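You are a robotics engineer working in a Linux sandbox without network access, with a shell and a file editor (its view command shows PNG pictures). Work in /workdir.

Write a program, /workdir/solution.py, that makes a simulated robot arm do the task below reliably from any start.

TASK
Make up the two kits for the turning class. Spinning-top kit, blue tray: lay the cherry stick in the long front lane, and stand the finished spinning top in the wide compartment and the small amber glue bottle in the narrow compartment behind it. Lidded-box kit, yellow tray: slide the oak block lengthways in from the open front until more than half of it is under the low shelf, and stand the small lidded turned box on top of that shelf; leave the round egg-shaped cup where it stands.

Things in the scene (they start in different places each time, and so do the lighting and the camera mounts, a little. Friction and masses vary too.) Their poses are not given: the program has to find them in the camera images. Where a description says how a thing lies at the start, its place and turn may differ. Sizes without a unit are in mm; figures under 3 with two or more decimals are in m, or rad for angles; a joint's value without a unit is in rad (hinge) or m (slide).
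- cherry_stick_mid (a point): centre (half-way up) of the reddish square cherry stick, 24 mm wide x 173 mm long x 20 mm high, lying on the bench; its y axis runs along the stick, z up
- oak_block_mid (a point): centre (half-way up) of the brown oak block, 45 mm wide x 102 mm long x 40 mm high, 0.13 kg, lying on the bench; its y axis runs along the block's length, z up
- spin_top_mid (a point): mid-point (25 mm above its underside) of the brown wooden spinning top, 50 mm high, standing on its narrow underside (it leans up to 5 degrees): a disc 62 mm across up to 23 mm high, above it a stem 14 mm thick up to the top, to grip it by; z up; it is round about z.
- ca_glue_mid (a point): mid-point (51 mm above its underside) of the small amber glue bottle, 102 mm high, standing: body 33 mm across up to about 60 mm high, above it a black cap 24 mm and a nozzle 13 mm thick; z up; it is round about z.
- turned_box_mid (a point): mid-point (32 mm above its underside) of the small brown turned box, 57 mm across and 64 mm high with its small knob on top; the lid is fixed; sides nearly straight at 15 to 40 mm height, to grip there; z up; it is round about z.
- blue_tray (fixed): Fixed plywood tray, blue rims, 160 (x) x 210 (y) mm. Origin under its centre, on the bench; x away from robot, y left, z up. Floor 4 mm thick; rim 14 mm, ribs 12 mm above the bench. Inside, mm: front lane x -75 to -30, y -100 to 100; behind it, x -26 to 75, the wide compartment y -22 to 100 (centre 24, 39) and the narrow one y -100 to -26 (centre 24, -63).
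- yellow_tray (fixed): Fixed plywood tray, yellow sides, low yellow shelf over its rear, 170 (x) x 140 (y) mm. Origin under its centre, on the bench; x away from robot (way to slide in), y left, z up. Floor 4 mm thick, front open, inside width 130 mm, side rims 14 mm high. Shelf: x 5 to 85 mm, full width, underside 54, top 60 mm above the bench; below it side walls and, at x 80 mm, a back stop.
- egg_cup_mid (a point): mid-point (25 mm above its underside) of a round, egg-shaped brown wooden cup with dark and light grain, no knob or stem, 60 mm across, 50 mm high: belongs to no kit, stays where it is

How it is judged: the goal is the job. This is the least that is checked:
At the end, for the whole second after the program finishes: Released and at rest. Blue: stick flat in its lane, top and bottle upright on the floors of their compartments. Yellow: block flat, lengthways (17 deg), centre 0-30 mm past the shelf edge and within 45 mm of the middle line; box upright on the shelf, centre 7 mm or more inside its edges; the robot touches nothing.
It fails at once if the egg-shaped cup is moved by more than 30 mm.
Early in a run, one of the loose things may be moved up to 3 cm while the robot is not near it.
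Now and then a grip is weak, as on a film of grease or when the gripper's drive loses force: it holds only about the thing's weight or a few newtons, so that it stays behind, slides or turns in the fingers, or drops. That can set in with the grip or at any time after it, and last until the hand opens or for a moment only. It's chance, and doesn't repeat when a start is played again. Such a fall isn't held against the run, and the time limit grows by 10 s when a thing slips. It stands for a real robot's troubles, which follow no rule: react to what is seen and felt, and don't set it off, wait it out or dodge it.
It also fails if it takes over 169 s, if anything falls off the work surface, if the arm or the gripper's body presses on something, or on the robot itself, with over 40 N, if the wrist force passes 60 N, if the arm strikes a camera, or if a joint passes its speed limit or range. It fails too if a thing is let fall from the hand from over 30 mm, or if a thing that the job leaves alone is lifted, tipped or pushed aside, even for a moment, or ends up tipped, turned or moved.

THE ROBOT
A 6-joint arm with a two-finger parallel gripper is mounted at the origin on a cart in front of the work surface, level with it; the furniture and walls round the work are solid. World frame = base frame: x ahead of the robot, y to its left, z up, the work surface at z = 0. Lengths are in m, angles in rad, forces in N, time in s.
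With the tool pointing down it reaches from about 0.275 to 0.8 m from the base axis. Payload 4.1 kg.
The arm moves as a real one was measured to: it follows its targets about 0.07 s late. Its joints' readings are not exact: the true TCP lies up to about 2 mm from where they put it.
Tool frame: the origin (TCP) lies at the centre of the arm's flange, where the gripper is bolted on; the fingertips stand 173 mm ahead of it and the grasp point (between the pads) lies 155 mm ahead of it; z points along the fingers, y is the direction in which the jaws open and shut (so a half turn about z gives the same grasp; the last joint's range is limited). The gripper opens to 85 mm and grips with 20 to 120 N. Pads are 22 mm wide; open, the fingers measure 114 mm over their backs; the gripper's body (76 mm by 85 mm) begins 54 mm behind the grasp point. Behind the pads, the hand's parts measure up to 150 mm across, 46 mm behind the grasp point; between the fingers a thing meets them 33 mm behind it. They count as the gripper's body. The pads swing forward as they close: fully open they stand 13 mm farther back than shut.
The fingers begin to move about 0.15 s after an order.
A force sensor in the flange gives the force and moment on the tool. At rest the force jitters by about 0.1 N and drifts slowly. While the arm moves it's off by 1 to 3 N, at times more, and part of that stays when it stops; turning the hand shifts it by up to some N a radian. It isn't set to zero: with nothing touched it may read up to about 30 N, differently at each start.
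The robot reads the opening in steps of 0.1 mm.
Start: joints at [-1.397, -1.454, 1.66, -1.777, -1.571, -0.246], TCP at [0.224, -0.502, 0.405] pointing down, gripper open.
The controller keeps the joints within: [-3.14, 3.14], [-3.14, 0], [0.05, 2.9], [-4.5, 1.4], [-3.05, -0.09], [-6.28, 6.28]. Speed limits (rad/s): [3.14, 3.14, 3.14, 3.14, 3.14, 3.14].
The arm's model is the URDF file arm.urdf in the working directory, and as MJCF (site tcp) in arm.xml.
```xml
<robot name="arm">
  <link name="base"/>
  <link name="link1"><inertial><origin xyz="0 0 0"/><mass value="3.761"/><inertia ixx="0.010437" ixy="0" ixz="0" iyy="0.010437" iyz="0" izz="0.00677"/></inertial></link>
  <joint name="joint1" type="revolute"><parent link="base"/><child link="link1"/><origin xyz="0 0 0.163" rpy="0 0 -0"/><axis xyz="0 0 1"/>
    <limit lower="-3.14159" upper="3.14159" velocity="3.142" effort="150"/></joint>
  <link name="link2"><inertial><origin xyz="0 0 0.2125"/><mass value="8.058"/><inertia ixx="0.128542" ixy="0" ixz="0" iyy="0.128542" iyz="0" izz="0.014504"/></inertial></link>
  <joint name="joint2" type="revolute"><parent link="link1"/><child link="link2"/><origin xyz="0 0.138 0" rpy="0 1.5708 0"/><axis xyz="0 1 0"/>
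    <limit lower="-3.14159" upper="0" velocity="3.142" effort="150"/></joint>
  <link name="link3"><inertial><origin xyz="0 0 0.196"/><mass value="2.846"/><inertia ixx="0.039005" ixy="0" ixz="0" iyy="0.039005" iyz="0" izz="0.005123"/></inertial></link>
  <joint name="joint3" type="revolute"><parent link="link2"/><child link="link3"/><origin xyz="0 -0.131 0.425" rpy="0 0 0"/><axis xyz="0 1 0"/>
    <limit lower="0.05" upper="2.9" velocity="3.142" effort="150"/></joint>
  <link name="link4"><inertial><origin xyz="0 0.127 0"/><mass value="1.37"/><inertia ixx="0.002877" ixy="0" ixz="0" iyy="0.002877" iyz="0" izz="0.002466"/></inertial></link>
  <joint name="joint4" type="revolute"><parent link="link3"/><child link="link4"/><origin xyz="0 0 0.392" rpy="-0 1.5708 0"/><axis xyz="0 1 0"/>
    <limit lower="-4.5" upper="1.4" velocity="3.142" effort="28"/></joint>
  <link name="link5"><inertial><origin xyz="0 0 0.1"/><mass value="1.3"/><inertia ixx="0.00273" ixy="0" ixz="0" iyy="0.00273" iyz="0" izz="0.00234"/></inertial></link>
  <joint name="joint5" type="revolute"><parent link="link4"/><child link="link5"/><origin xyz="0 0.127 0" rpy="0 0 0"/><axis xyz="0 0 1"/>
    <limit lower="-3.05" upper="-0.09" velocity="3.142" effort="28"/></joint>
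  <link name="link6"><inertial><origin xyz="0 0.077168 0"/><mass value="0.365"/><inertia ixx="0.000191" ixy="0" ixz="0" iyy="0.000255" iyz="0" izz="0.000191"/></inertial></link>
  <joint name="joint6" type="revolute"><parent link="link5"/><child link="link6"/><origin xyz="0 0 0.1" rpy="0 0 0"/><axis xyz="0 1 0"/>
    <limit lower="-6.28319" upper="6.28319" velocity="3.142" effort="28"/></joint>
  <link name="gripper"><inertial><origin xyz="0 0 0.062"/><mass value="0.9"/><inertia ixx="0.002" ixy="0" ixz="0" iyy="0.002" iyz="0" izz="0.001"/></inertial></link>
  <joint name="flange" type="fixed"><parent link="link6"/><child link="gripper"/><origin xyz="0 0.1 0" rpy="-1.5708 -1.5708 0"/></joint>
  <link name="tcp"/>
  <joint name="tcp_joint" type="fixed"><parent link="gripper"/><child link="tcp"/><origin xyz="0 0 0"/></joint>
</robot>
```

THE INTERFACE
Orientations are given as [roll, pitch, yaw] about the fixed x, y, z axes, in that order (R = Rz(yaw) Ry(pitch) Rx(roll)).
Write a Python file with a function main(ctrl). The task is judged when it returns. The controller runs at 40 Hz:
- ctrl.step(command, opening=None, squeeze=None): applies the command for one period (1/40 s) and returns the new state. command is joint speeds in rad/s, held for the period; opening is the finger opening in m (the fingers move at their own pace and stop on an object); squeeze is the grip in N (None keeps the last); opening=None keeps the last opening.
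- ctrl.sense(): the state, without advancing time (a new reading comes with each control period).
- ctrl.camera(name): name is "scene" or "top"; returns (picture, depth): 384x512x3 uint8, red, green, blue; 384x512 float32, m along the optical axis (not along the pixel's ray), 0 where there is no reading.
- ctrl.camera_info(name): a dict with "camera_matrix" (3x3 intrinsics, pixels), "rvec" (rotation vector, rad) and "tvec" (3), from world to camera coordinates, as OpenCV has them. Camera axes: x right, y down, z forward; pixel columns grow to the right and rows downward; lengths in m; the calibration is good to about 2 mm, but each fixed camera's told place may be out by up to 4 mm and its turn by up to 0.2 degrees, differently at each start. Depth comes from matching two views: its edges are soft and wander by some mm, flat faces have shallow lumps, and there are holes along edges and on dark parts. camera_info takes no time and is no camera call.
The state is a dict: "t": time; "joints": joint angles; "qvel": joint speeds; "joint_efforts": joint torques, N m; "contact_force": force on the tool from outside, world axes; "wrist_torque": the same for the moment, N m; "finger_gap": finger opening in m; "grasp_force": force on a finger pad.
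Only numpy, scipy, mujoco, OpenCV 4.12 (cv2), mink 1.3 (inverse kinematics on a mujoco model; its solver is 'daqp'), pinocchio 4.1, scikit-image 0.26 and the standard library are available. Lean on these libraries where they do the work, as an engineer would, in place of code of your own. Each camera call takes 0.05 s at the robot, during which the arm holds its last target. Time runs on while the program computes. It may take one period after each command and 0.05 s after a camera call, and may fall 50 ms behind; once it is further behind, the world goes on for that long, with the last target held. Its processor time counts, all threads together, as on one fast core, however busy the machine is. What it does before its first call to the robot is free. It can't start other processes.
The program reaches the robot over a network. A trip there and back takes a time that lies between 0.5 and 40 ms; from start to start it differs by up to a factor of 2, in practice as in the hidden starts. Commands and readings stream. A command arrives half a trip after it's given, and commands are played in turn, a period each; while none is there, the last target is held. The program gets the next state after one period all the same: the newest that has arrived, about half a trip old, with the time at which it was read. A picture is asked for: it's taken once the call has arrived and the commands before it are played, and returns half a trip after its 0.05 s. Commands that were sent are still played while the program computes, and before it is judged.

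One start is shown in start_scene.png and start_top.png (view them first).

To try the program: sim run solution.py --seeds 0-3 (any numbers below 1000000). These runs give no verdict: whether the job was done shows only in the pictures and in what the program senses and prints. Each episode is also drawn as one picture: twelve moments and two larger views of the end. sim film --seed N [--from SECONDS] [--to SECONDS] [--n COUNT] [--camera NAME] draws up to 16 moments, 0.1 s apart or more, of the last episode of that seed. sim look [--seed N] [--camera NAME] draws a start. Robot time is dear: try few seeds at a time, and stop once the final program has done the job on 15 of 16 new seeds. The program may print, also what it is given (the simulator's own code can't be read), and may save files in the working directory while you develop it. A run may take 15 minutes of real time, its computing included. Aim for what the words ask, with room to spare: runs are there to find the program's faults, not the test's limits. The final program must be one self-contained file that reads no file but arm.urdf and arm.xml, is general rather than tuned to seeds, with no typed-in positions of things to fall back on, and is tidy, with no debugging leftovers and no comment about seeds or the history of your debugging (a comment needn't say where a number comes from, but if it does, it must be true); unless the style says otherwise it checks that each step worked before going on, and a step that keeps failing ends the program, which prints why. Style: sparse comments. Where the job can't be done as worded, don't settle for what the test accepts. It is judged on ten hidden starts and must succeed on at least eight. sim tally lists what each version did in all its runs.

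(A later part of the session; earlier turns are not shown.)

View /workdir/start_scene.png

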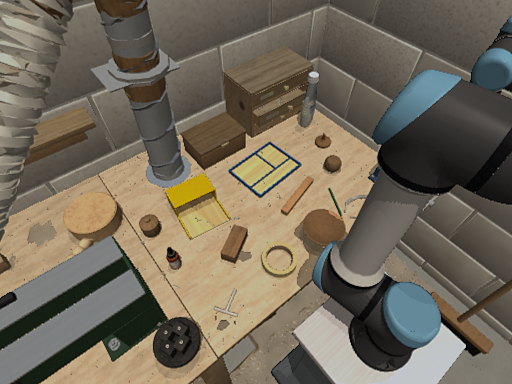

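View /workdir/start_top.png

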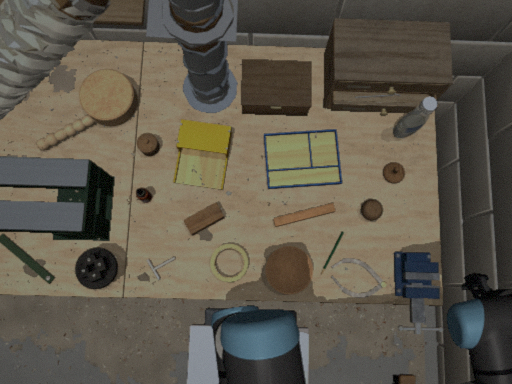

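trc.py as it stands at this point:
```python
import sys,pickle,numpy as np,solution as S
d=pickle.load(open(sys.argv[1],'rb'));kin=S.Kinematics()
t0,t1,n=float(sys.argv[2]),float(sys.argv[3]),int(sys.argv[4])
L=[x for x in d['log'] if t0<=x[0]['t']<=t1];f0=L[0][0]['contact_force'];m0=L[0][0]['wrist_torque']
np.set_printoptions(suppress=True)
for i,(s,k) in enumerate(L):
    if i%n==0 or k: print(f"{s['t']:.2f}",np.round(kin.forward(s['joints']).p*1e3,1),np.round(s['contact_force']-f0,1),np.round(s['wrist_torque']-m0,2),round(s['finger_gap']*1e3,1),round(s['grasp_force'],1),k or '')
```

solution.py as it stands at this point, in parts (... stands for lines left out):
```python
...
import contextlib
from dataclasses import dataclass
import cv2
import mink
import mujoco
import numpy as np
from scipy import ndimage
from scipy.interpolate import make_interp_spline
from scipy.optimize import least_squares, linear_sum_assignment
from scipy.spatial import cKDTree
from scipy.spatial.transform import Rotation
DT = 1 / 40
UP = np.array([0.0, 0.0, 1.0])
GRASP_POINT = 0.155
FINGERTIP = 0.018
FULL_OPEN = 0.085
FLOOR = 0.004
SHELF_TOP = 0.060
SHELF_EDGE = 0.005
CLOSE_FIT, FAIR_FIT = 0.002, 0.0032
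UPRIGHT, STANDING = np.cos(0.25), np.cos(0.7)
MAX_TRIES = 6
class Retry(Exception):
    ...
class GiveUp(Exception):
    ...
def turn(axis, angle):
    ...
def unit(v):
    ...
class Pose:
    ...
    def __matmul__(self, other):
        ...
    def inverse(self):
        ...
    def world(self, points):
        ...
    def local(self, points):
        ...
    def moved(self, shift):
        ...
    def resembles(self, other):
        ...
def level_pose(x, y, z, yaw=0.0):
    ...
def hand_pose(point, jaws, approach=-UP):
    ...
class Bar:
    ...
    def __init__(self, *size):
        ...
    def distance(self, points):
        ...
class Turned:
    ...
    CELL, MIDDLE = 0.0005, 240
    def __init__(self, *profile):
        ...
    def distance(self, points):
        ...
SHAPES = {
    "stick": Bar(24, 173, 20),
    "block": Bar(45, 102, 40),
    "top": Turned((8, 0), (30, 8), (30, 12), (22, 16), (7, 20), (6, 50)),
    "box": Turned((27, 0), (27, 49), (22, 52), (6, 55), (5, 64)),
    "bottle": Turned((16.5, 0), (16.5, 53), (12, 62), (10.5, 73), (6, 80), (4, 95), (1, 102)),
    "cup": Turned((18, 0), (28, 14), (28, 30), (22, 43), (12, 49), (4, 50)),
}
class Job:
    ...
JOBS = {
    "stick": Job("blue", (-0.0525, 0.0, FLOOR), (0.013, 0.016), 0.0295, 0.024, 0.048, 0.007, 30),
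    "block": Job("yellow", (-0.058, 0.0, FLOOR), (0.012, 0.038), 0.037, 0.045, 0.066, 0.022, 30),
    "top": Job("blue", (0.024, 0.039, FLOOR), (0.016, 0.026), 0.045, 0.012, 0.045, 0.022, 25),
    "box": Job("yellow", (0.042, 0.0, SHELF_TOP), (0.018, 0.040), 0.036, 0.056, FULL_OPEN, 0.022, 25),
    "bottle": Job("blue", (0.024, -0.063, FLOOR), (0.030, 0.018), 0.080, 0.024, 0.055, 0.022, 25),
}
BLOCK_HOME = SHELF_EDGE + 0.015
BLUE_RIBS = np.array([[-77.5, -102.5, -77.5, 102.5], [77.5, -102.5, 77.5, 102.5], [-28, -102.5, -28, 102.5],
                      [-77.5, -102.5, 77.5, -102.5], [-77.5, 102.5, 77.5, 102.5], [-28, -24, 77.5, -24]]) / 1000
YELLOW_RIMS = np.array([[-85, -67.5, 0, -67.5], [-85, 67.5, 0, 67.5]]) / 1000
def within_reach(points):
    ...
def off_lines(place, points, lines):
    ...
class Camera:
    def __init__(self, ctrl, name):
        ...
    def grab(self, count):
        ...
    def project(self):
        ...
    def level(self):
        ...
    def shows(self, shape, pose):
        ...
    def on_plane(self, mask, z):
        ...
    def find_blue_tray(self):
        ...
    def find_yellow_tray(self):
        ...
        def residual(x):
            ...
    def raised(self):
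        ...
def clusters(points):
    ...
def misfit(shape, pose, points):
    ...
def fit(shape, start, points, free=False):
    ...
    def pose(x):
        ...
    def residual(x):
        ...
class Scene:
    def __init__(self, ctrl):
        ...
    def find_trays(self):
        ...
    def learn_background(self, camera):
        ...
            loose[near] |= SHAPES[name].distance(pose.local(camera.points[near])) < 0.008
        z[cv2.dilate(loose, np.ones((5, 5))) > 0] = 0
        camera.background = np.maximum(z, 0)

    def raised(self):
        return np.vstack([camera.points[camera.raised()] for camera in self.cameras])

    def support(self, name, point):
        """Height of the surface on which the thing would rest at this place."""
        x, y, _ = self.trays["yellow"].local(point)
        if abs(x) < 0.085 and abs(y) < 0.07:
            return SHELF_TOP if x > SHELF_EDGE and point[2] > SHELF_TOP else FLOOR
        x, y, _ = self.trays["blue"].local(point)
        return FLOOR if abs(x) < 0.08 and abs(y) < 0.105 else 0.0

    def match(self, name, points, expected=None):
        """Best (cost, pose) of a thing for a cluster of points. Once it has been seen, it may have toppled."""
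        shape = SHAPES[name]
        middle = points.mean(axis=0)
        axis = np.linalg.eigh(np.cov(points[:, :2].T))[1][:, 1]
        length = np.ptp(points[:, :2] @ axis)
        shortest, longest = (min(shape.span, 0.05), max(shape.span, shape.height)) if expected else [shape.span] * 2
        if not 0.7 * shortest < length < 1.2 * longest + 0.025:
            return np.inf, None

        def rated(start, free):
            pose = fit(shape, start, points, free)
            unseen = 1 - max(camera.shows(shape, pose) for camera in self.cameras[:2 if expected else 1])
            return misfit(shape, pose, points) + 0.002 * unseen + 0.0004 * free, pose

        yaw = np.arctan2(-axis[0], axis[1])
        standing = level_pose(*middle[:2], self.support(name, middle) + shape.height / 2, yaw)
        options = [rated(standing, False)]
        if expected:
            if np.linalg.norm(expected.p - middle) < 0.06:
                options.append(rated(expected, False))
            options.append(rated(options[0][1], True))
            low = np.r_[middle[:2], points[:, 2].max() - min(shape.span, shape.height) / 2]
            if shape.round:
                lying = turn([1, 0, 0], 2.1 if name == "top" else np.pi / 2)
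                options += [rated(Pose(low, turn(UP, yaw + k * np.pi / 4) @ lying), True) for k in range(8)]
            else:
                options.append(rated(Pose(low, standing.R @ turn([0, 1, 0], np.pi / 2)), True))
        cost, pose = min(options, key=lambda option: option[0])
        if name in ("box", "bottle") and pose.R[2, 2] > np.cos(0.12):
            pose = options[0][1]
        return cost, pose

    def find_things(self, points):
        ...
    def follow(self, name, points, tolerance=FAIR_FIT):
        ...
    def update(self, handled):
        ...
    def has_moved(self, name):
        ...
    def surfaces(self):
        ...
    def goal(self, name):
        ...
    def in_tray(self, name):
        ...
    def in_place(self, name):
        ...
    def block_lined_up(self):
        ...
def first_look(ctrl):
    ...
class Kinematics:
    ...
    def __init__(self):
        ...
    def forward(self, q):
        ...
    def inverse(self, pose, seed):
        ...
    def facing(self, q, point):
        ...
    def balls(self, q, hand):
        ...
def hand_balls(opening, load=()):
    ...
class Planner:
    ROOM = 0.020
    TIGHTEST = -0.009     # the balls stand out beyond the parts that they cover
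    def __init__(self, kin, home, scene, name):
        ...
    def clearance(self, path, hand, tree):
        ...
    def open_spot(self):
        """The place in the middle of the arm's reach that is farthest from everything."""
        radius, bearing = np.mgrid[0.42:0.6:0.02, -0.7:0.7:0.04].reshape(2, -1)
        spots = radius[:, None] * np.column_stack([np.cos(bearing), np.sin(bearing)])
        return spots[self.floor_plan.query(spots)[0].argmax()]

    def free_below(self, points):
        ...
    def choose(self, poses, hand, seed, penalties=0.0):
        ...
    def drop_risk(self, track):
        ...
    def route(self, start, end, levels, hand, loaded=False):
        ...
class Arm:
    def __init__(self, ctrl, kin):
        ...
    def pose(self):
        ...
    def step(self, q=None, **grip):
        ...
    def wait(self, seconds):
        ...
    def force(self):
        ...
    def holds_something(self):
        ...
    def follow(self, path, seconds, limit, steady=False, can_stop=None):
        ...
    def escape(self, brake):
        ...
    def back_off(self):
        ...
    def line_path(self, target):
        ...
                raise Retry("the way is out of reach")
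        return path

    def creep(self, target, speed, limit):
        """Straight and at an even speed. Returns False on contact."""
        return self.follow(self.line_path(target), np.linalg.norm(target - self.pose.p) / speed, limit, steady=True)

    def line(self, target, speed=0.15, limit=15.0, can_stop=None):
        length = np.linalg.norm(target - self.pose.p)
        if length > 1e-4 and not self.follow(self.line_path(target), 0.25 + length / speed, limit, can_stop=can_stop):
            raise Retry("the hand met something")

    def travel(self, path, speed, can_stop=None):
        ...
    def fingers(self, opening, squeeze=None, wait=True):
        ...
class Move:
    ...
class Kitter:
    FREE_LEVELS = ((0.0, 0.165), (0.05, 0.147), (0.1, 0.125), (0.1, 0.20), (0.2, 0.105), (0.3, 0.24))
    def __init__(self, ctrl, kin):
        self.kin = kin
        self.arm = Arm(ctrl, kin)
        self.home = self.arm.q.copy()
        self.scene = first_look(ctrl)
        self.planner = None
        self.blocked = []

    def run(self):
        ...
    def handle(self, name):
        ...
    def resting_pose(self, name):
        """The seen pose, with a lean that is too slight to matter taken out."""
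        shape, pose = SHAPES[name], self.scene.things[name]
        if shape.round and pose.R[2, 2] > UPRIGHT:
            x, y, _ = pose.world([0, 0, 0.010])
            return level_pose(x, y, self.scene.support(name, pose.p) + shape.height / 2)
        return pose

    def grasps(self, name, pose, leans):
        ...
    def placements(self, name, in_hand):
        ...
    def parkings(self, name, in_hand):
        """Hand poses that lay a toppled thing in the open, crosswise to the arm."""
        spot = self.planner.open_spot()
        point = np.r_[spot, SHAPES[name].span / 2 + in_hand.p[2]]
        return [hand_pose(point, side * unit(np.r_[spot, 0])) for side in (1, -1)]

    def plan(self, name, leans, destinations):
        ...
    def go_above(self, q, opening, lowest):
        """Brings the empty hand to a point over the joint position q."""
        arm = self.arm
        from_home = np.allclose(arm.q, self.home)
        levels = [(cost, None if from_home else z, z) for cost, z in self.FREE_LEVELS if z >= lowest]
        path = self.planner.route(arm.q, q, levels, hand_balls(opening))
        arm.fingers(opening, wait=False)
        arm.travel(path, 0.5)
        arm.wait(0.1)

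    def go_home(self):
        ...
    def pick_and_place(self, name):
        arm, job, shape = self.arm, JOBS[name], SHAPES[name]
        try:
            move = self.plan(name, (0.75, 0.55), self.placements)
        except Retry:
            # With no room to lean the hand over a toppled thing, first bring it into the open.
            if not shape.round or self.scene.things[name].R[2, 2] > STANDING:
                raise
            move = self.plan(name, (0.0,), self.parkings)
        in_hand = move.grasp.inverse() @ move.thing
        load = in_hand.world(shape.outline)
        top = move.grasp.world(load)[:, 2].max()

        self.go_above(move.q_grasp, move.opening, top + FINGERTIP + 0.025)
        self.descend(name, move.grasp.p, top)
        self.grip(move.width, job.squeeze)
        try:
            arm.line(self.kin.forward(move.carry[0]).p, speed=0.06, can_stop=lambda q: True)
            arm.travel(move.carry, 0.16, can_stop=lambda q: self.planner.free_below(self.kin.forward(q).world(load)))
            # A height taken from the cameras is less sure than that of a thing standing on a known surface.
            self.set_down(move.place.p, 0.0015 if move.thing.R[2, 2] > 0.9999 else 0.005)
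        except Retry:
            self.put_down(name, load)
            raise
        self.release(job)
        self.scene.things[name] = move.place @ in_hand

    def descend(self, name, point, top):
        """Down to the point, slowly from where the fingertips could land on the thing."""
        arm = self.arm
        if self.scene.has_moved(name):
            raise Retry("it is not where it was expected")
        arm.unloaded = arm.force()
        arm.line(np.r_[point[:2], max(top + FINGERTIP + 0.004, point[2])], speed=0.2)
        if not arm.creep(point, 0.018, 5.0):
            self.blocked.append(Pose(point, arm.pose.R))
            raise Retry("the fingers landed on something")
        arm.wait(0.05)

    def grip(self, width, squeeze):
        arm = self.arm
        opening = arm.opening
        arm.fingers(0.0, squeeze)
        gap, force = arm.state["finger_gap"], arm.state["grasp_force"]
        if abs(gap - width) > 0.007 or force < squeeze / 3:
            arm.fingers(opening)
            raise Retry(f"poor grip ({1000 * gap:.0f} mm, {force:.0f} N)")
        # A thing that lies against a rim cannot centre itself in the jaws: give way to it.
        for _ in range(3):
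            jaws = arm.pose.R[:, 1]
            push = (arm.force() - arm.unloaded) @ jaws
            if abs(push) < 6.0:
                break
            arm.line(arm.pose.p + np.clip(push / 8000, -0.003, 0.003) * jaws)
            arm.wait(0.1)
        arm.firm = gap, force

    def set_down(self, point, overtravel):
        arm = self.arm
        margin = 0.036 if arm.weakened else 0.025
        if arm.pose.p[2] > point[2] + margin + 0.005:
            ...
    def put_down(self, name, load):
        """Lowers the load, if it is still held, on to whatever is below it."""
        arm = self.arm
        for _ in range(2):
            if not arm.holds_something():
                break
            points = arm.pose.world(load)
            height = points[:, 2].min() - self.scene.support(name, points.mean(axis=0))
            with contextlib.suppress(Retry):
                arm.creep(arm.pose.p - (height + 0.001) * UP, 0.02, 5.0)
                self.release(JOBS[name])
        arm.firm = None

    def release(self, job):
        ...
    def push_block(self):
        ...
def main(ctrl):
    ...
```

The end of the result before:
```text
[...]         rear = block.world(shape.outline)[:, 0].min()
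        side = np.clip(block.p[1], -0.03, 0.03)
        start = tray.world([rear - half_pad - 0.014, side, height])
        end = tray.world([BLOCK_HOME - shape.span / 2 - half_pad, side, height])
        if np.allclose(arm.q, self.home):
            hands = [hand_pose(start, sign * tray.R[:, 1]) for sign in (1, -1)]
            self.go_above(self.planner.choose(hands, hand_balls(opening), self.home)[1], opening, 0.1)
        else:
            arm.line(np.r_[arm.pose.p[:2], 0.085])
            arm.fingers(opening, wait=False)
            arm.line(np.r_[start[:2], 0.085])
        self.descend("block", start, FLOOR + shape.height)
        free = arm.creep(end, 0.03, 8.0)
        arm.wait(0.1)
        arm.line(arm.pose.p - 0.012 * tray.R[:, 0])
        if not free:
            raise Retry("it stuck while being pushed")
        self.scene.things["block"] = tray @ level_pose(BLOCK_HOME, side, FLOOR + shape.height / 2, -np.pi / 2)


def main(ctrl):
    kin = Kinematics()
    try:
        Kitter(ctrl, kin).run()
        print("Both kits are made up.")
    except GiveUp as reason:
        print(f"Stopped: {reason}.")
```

```bash
cd /workdir; python3 - <<'E'
import re
s=open('solution.py').read()
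def rep(a,b,n=1):
    global s
    assert s.count(a)==n,(s.count(a),a)
    s=s.replace(a,b)
rep("def support(self, name, point)","def support(self, point)")
rep("support(name, ","support(",3)
rep('''            return misfit(shape, pose, points) + 0.002 * unseen + 0.0004 * free, pose
''','''            # The box looks much alike from all sides, but it hardly comes to rest aslant.
            aslant = abs(pose.R[2, 2]) * np.hypot(*pose.R[:2, 2]) if name == "box" else 0.0
            return misfit(shape, pose, points) + 0.002 * (unseen + aslant) + 0.0004 * free, pose
''')
rep("0.42:0.6:0.02, -0.7:0.7:0.04","0.44:0.6:0.02, -0.6:0.6:0.04")
rep('''        """Hand poses that lay a toppled thing in the open, crosswise to the arm."""''','''        """The hand pose that lays a toppled thing in the open, its head towards the middle."""''')
rep('''        return [hand_pose(point, side * unit(np.r_[spot, 0])) for side in (1, -1)]
''','''        hands = [hand_pose(point, side * unit(np.r_[spot, 0])) for side in (1, -1)]
        return [min(hands, key=lambda hand: (hand @ in_hand).R[1, 2] * spot[1])]
''')
rep('''    def line(self, target''','''    def lower(self, target, speed):
        """Creeps to the target. Returns False on a contact that is felt twice at the same place."""
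        touched = None
        while True:
            self.wait(0.1)
            if self.creep(target, speed, 5.0):
                return True
            if touched is not None and touched - self.pose.p[2] < 0.002:
                return False
            touched, speed = self.pose.p[2], 0.010

    def line(self, target''')
rep('''        arm.wait(0.1)
        if arm.creep(point + 0.003 * UP, 0.016, 5.0):''','''        if arm.lower(point + 0.003 * UP, 0.016):''')
rep("arm.creep(arm.pose.p - (height + 0.001) * UP, 0.02, 5.0)","arm.lower(arm.pose.p - (height + 0.001) * UP, 0.02)")
rep('''        if self.scene.has_moved(name):
''','''        if self.surprises[name] < 2 and self.scene.has_moved(name):
            self.surprises[name] += 1
''')
rep('''        self.blocked = []
''','''        self.blocked = []
        self.surprises = dict.fromkeys(JOBS, 0)
''')
open('solution.py','w').write(s)
E
python3 -m pyflakes solution.py 2>/dev/null; awk 'length>120' solution.py; rm data/r_*; sim run solution.py --seeds 100-107
```

```text
seed 100: ran (82.46 s, 1.72 s of it while the program computed)
  peaks (forces smoothed over 0.04 s; joint_speed as a share of its limit): {'wrist_N': 9.85, 'joint_speed': 0.54}
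  printed:
    Both kits are made up.
seed 101: ran (82.36 s, 1.93 s of it while the program computed)
  peaks (forces smoothed over 0.04 s; joint_speed as a share of its limit): {'wrist_N': 10.48, 'joint_speed': 0.56}
  printed:
    Both kits are made up.
seed 102: ran (102.69 s, 2.3 s of it while the program computed)
  peaks (forces smoothed over 0.04 s; joint_speed as a share of its limit): {'wrist_N': 23.45, 'joint_speed': 0.56}
  printed:
    4.6 s, stick: the fingers landed on something
    82.3 s, bottle: the hand met something
    Both kits are made up.
seed 103: ran (84.98 s, 1.97 s of it while the program computed)
  peaks (forces smoothed over 0.04 s; joint_speed as a share of its limit): {'wrist_N': 10.76, 'joint_speed': 0.57}
  printed:
    Both kits are made up.
seed 104: ran (84.38 s, 1.7 s of it while the program computed)
  peaks (forces smoothed over 0.04 s; joint_speed as a share of its limit): {'wrist_N': 11.76, 'joint_speed': 0.52}
  printed:
    Both kits are made up.
seed 105: ran (85.02 s, 1.57 s of it while the program computed)
  peaks (forces smoothed over 0.04 s; joint_speed as a share of its limit): {'wrist_N': 13.27, 'joint_speed': 0.6}
  printed:
    Both kits are made up.
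seed 106: ran (82.81 s, 1.7 s of it while the program computed)
  peaks (forces smoothed over 0.04 s; joint_speed as a share of its limit): {'wrist_N': 10.09, 'joint_speed': 0.57}
  printed:
    Both kits are made up.
seed 107: ran (94.6 s, 1.96 s of it while the program computed)
  peaks (forces smoothed over 0.04 s; joint_speed as a share of its limit): {'wrist_N': 11.79, 'joint_speed': 0.59}
  printed:
    44.0 s, top: the grip went weak
    Both kits are made up.
seed 100 drawn, picture: /workdir/pics/film_52_100.png
seed 101 drawn, picture: /workdir/pics/film_52_101.png
seed 102 drawn, picture: /workdir/pics/film_52_102.png
seed 103 drawn, picture: /workdir/pics/film_52_103.png
seed 104 drawn, picture: /workdir/pics/film_52_104.png
seed 105 drawn, picture: /workdir/pics/film_52_105.png
seed 106 drawn, picture: /workdir/pics/film_52_106.png
seed 107 drawn, picture: /workdir/pics/film_52_107.png
8 run
```

```bash
cd /workdir; cat > ends.py <<'E'
import sys,cv2,numpy as np
t=[]
for f in sys.argv[1:]:
    im=cv2.imread(f);a=im[675+100:675+360,120:530].copy();b=im[675+130:675+340,600+110:600+441];b=cv2.resize(b,(410,260))
    cv2.putText(a,f.split('_')[-1],(5,20),0,.6,(255,255,255),2);t.append(np.hstack([a,b]))
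cv2.imwrite('m.png',cv2.resize(np.vstack([np.hstack(t[i:i+2]) for i in range(0,len(t),2)]),None,fx=1.2,fy=1.2,interpolation=cv2.INTER_CUBIC))
E
python3 ends.py pics/film_52_10?.png; sim film --seed 102 --from 77 --to 86 --n 16
```

View /workdir/m.png

```text
picture: /workdir/pics/part_6_102.png
```

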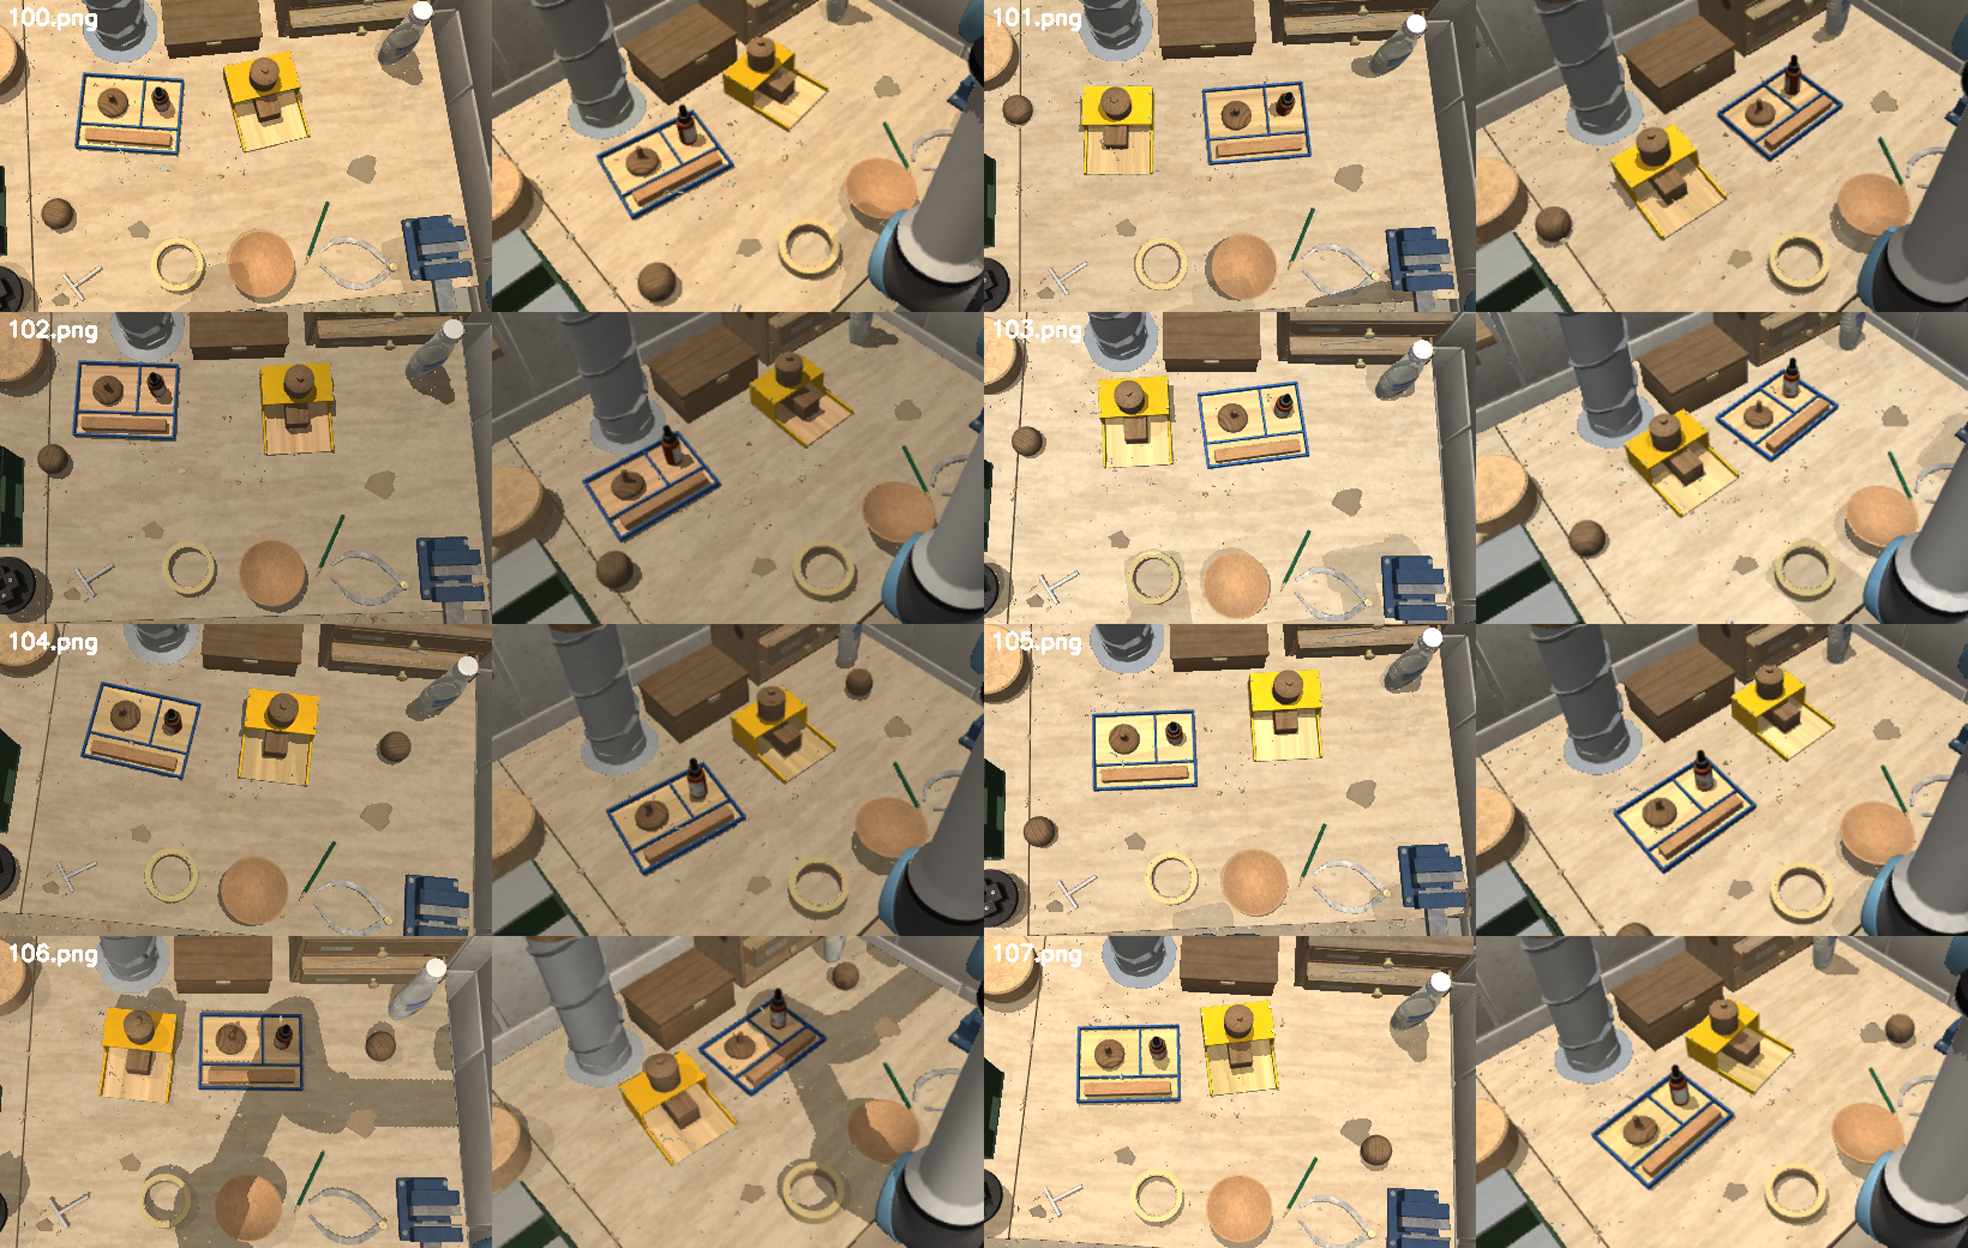

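View /workdir/pics/part_6_102.png

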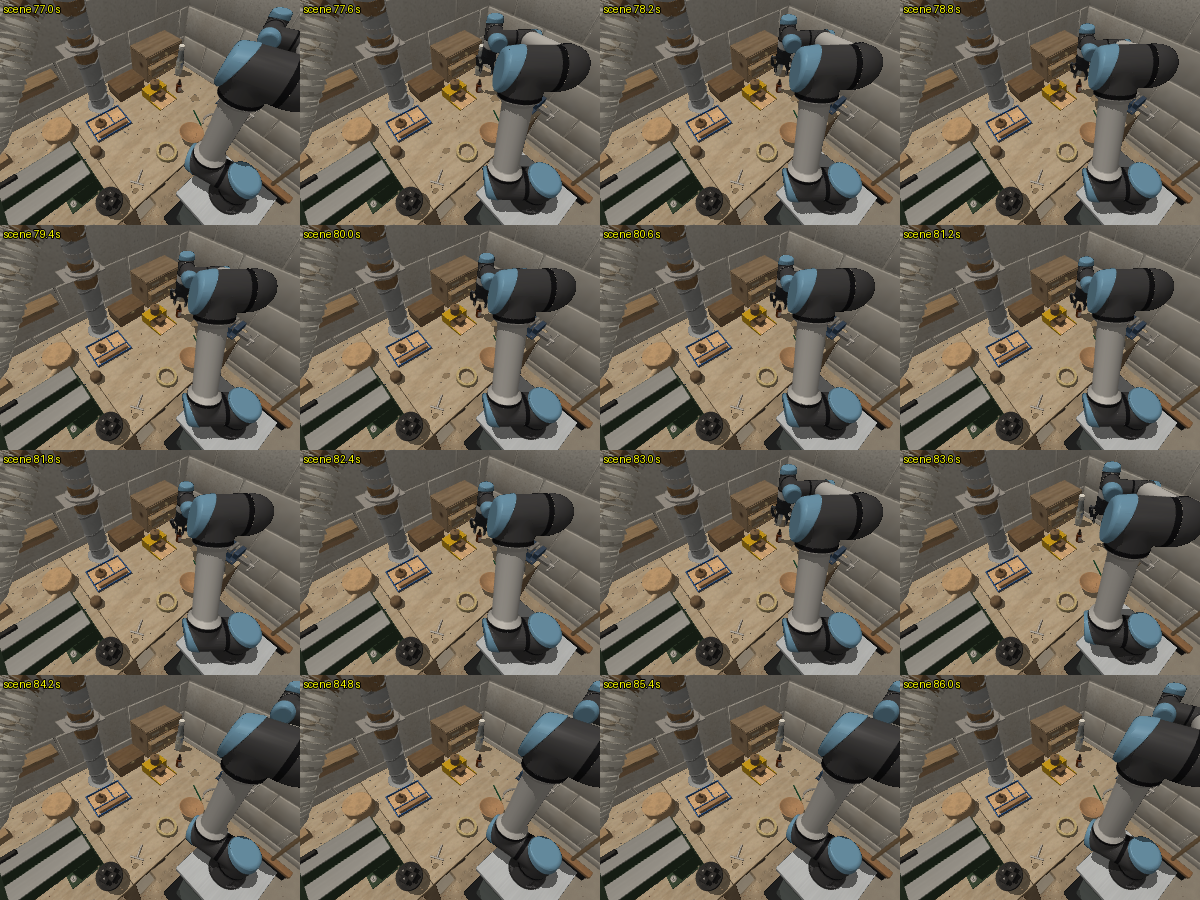

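```bash
cd /workdir; python3 - <<'E'
s=open('solution.py').read()
def rep(a,b,n=1):
    global s
    assert s.count(a)==n,(s.count(a),a)
    s=s.replace(a,b)
rep('''        # A thing that lies against a rim cannot centre itself in the jaws: give way to it.
        for _ in range(3):''','''        arm.firm = gap, force

    def give_way(self):
        """Moves to a gripped thing that cannot centre itself in the jaws, as against a rim."""
        arm = self.arm
        for _ in range(3):''')
rep('''            arm.wait(0.1)
        arm.firm = gap, force
''','''            arm.wait(0.1)
''')
rep('''        try:
            arm.line(self.kin.forward(move.carry''','''        try:
            self.give_way()
            arm.line(self.kin.forward(move.carry''')
open('solution.py','w').write(s)
E
python3 mkdev.py; sim run dev.py --seeds 102 | cut -c1-170; python3 - <<'E'
import pickle,glob,subprocess
f=sorted(glob.glob('/workdir/data/r_*'))[-1];d=pickle.load(open(f,'rb'))
t=[s['t'] for s,k in d['log'] if k.get('squeeze') and s['t']>70][0]
print(subprocess.run(f'cd /workdir;python3 trc.py {f} {t} {t+1.3} 1',shell=True,capture_output=True,text=True).stdout)
E
```

```text
seed 102: ran (120.27 s, 2.67 s of it while the program computed)
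  peaks (forces smoothed over 0.04 s; joint_speed as a share of its limit): {'wrist_N': 27.98, 'joint_speed': 0.56}
  printed:
    1.2 stick[489, -157, 10] block[453, 73, 20] top[436, -320, 24] box[436, 251, 32] bottle[585, -300, 51] cup[538, 327, 25]
       plan z30 tilt0 cl20HOT 4.42 [-9.  7. 30.] 48.0
    4.5 s, stick: the fingers landed on something
    7.8 stick[467, -162, 10] block[455, 73, 20] top[437, -319, 25] box[436, 251, 32] bottle[586, -300, 51] cup[538, 327, 25]
       plan z30 tilt0 cl20   grip gap 23.0 F 31    down dz 0.4 gap 23.0 F 31
    22.2 stick+[-2, -2, 10] t0 y0 block[455, 73, 20] top[436, -320, 24] box[437, 251, 32] bottle[585, -300, 51] cup[538, 326, 25]
       plan z37 tilt0 cl20   grip gap 44.6 F 30    down dz 0.4 gap 44.6 F 31
    43.3 stick+[-1, -3, 10] t0 y0 block+[75, 3, 20] t0 y1 top[436, -319, 24] box[436, 252, 32] bottle[585, -300, 51] cup[538, 327, 25]
       plan z45 tilt0 cl20   grip gap 10.9 F 24    down dz 0.4 gap 10.9 F 24
    59.3 stick+[-1, -4, 10] t0 y0 block+[76, 3, 20] t0 y2 top+[-3, -1, 23] t6 box[437, 251, 32] bottle[585, -300, 51] cup[538, 326, 25]
       plan z36 tilt0 cl20   grip gap 55.5 F 25 HOT 68.43 [-18.  -1.  33.] 55.0
    69.3 s, box: the grip went weak
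    73.5 stick+[-1, -2, 10] t0 y0 block+[76, 3, 20] t0 y1 top+[-3, 0, 23] t5 box[434, 252, 32] bottle[585, -300, 51] cup[538, 327, 25]
       plan z36 tilt0 cl20   grip gap 55.5 F 25 82.0 s, box: the grip went weak
    86.2 stick+[-1, -2, 10] t0 y1 block+[76, 3, 20] t0 y3 top+[-3, -1, 23] t6 box[432, 250, 32] bottle[585, -300, 51] cup[538, 327, 25]
       plan z36 tilt0 cl20   grip gap 55.5 F 26    down dz 0.6 gap 55.5 F 27
    102.8 stick+[-1, -2, 10] t0 y1 block+[76, 2, 20] t0 y1 top+[-2, -2, 24] t6 box+[-2, 0, 32] t0 bottle[586, -300, 51] cup[538, 327, 25]
       plan z80 tilt0 cl20   grip gap 23.9 F 21    down dz 0.0 gap 23.9 F 22
    118.9 stick+[-2, -3, 10] t0 y0 block+[76, 3, 20] t0 y1 top+[-3, -2, 23] t7 box+[-2, 0, 32] t0 bottle+[0, -2, 51] t0 cup[538, 327, 25]
    Both kits are made up.
    data/r_770049949135.pkl
seed 102 drawn, picture: /workdir/pics/film_53_102.png
1 run
80.22 [433.8 251.6  36.1] [0. 0. 0.] [0. 0. 0.] 85.0 0.0 {'opening': 0.0, 'squeeze': 25}
80.25 [433.8 251.6  36. ] [0.2 0.2 0.3] [ 0.01 -0.01  0.  ] 85.0 0.0 
80.28 [433.8 251.6  36. ] [0.1 0.1 0.5] [ 0.01 -0.    0.  ] 85.0 0.0 
80.30 [433.8 251.6  36. ] [0.3 0.2 0.6] [ 0.01 -0.   -0.  ] 85.0 0.0 
80.33 [433.8 251.6  36. ] [-0.   0.4  0.5] [ 0.01 -0.02  0.01] 85.0 0.0 
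80.35 [433.8 251.6  36. ] [0.2 0.2 0.5] [ 0.01 -0.01  0.  ] 85.0 0.0 
80.38 [433.8 251.6  36. ] [ 0.2 -0.1  0.5] [ 0.01 -0.02  0.  ] 83.6 0.0 
80.40 [433.8 251.6  36. ] [0.4 0.4 0.5] [ 0.01 -0.01  0.  ] 80.5 0.0 
80.42 [433.8 251.6  36. ] [0.5 0.2 0.7] [ 0.   -0.01 -0.  ] 77.2 0.0 
80.45 [433.8 251.6  36. ] [0.4 0.2 0.6] [ 0.01 -0.   -0.  ] 73.9 0.0 
80.47 [433.8 251.6  36. ] [0.3 0.2 0.7] [ 0.   -0.    0.01] 70.5 0.0 
80.50 [433.8 251.6  36. ] [0.2 0.  0.6] [ 0.01 -0.01  0.01] 67.0 0.0 
80.53 [433.8 251.6  36. ] [0.2 0.2 0.6] [ 0.01 -0.01  0.  ] 63.4 0.0 
80.55 [433.9 251.6  36. ] [1.4 0.3 1.3] [ 0.05 -0.14  0.01] 59.8 0.2 
80.58 [433.9 251.6  36.1] [0.  0.1 4.1] [0.02 0.03 0.  ] 56.1 4.2 
80.60 [434.  251.6  36.2] [-4.5 -1.3 10. ] [-0.44  1.22  0.02] 55.6 24.5 
80.62 [434.  251.6  36.3] [-2.3 -0.7  7.2] [-0.25  0.71  0.01] 55.5 25.1 
80.65 [434.  251.6  36.3] [-2.  -0.6  7. ] [-0.2   0.65  0.01] 55.5 25.1 
80.67 [434.  251.6  36.3] [-2.1 -0.5  6.6] [-0.19  0.64  0.01] 55.5 25.1 
80.70 [434.  251.6  36.3] [-2.4 -0.5  6.7] [-0.19  0.64  0.01] 55.5 25.1 
80.72 [434.  251.6  36.3] [-2.2 -0.8  6.7] [-0.19  0.63  0.01] 55.5 25.1 
80.75 [434.  251.6  36.3] [-2.  -0.5  6.9] [-0.19  0.62  0.01] 55.5 25.1 
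80.78 [434.  251.6  36.3] [0.2 0.2 1.8] [ 0.01 -0.03 -0.  ] 55.5 26.7 
80.80 [433.9 251.6  36.2] [0.3 0.2 1.7] [ 0.05 -0.07 -0.  ] 55.5 26.7 
80.83 [433.9 251.6  36.3] [ 0.4  0.2 -0.4] [ 0.   -0.01 -0.  ] 55.6 21.5 
80.85 [433.8 251.6  36.3] [ 0.3 -0.2 -0.5] [-0. -0.  0.] 56.0 8.8 
80.88 [433.8 251.6  36.5] [ 0.1  0.2 -0.7] [ 0. -0.  0.] 56.1 6.1 
80.90 [433.8 251.6  36.9] [-0.1  0.  -0.6] [0.01 0.02 0.01] 56.1 5.3 
80.92 [433.8 251.6  37.4] [-0.4 -0.1 -0.3] [-0.    0.03  0.  ] 56.1 5.0 
80.95 [433.8 251.6  37.9] [-0.3  0.5  0.1] [-0.01  0.01  0.  ] 56.1 4.9 
80.97 [433.8 251.6  38.5] [-0.5  0.1 -0.4] [-0.02  0.    0.  ] 56.1 4.7 
81.00 [433.9 251.6  39. ] [-0.4 -0.3  0. ] [-0.02  0.   -0.  ] 56.1 4.5 
81.03 [433.9 251.6  39.5] [-0.1  0.5 -0.3] [ 0.   -0.01  0.01] 56.1 4.3 
81.05 [433.9 251.6  39.8] [ 0.2  0.8 -0.2] [ 0.   -0.01 -0.  ] 56.1 4.1 
81.08 [433.9 251.6  40.2] [0.  1.1 0. ] [ 0.   -0.01 -0.  ] 56.1 3.9 
81.10 [433.9 251.6  40.4] [ 0.1  0.9 -0. ] [ 0.01 -0.01  0.  ] 56.1 3.8 
81.12 [433.9 251.6  40.6] [ 0.1  0.6 -0.2] [ 0.01 -0.    0.  ] 56.1 3.7 
81.15 [433.9 251.6  40.7] [ 0.3  0.2 -0. ] [ 0.01 -0.    0.  ] 56.1 3.6 
81.17 [433.9 251.6  40.8] [ 0.2  0.4 -0.2] [ 0.01 -0.02 -0.  ] 56.1 3.6 
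81.20 [433.9 251.6  40.8] [ 0.6  0.5 -0.4] [ 0.03 -0.05 -0.  ] 56.1 3.6 
81.22 [433.9 251.6  40.8] [ 0.7  0.6 -0.2] [ 0.05 -0.07  0.01] 56.1 3.7 
81.25 [434.  251.6  40.7] [-0.2 -0.   0.9] [-0.02  0.06 -0.  ] 56.1 4.1 
81.28 [434.  251.6  40.5] [-0.1  0.1  1. ] [-0.03  0.08 -0.  ] 56.1 4.5 
81.30 [434.  251.6  40.2] [-0.2  0.1  0.5] [-0.02  0.06 -0.  ] 56.1 4.7 
81.33 [434.  251.6  39.7] [0.1 0.2 0.2] [ 0.    0.02 -0.01] 56.1 4.7 
81.35 [434.  251.6  39.3] [0.5 0.4 0.4] [ 0.01 -0.01 -0.  ] 56.1 4.8 
81.38 [434.  251.6  38.8] [0.5 0.8 0.6] [ 0.02 -0.04 -0.  ] 56.1 4.8 
81.40 [433.9 251.6  38.3] [0.  0.6 0.1] [ 0.03 -0.05 -0.  ] 56.1 4.8 
81.42 [433.9 251.6  37.8] [0.4 0.2 0.6] [ 0.04 -0.06 -0.01] 56.1 4.9 
81.45 [433.9 251.6  37.3] [0.3 0.2 0.7] [ 0.04 -0.06 -0.01] 56.1 4.9 
81.47 [433.9 251.6  36.8] [0.5 0.1 0.5] [ 0.04 -0.07 -0.01] 56.1 4.9 
81.50 [433.9 251.6  36.4] [0.7 0.1 0.7] [ 0.05 -0.08 -0.01] 56.1 5.0
```

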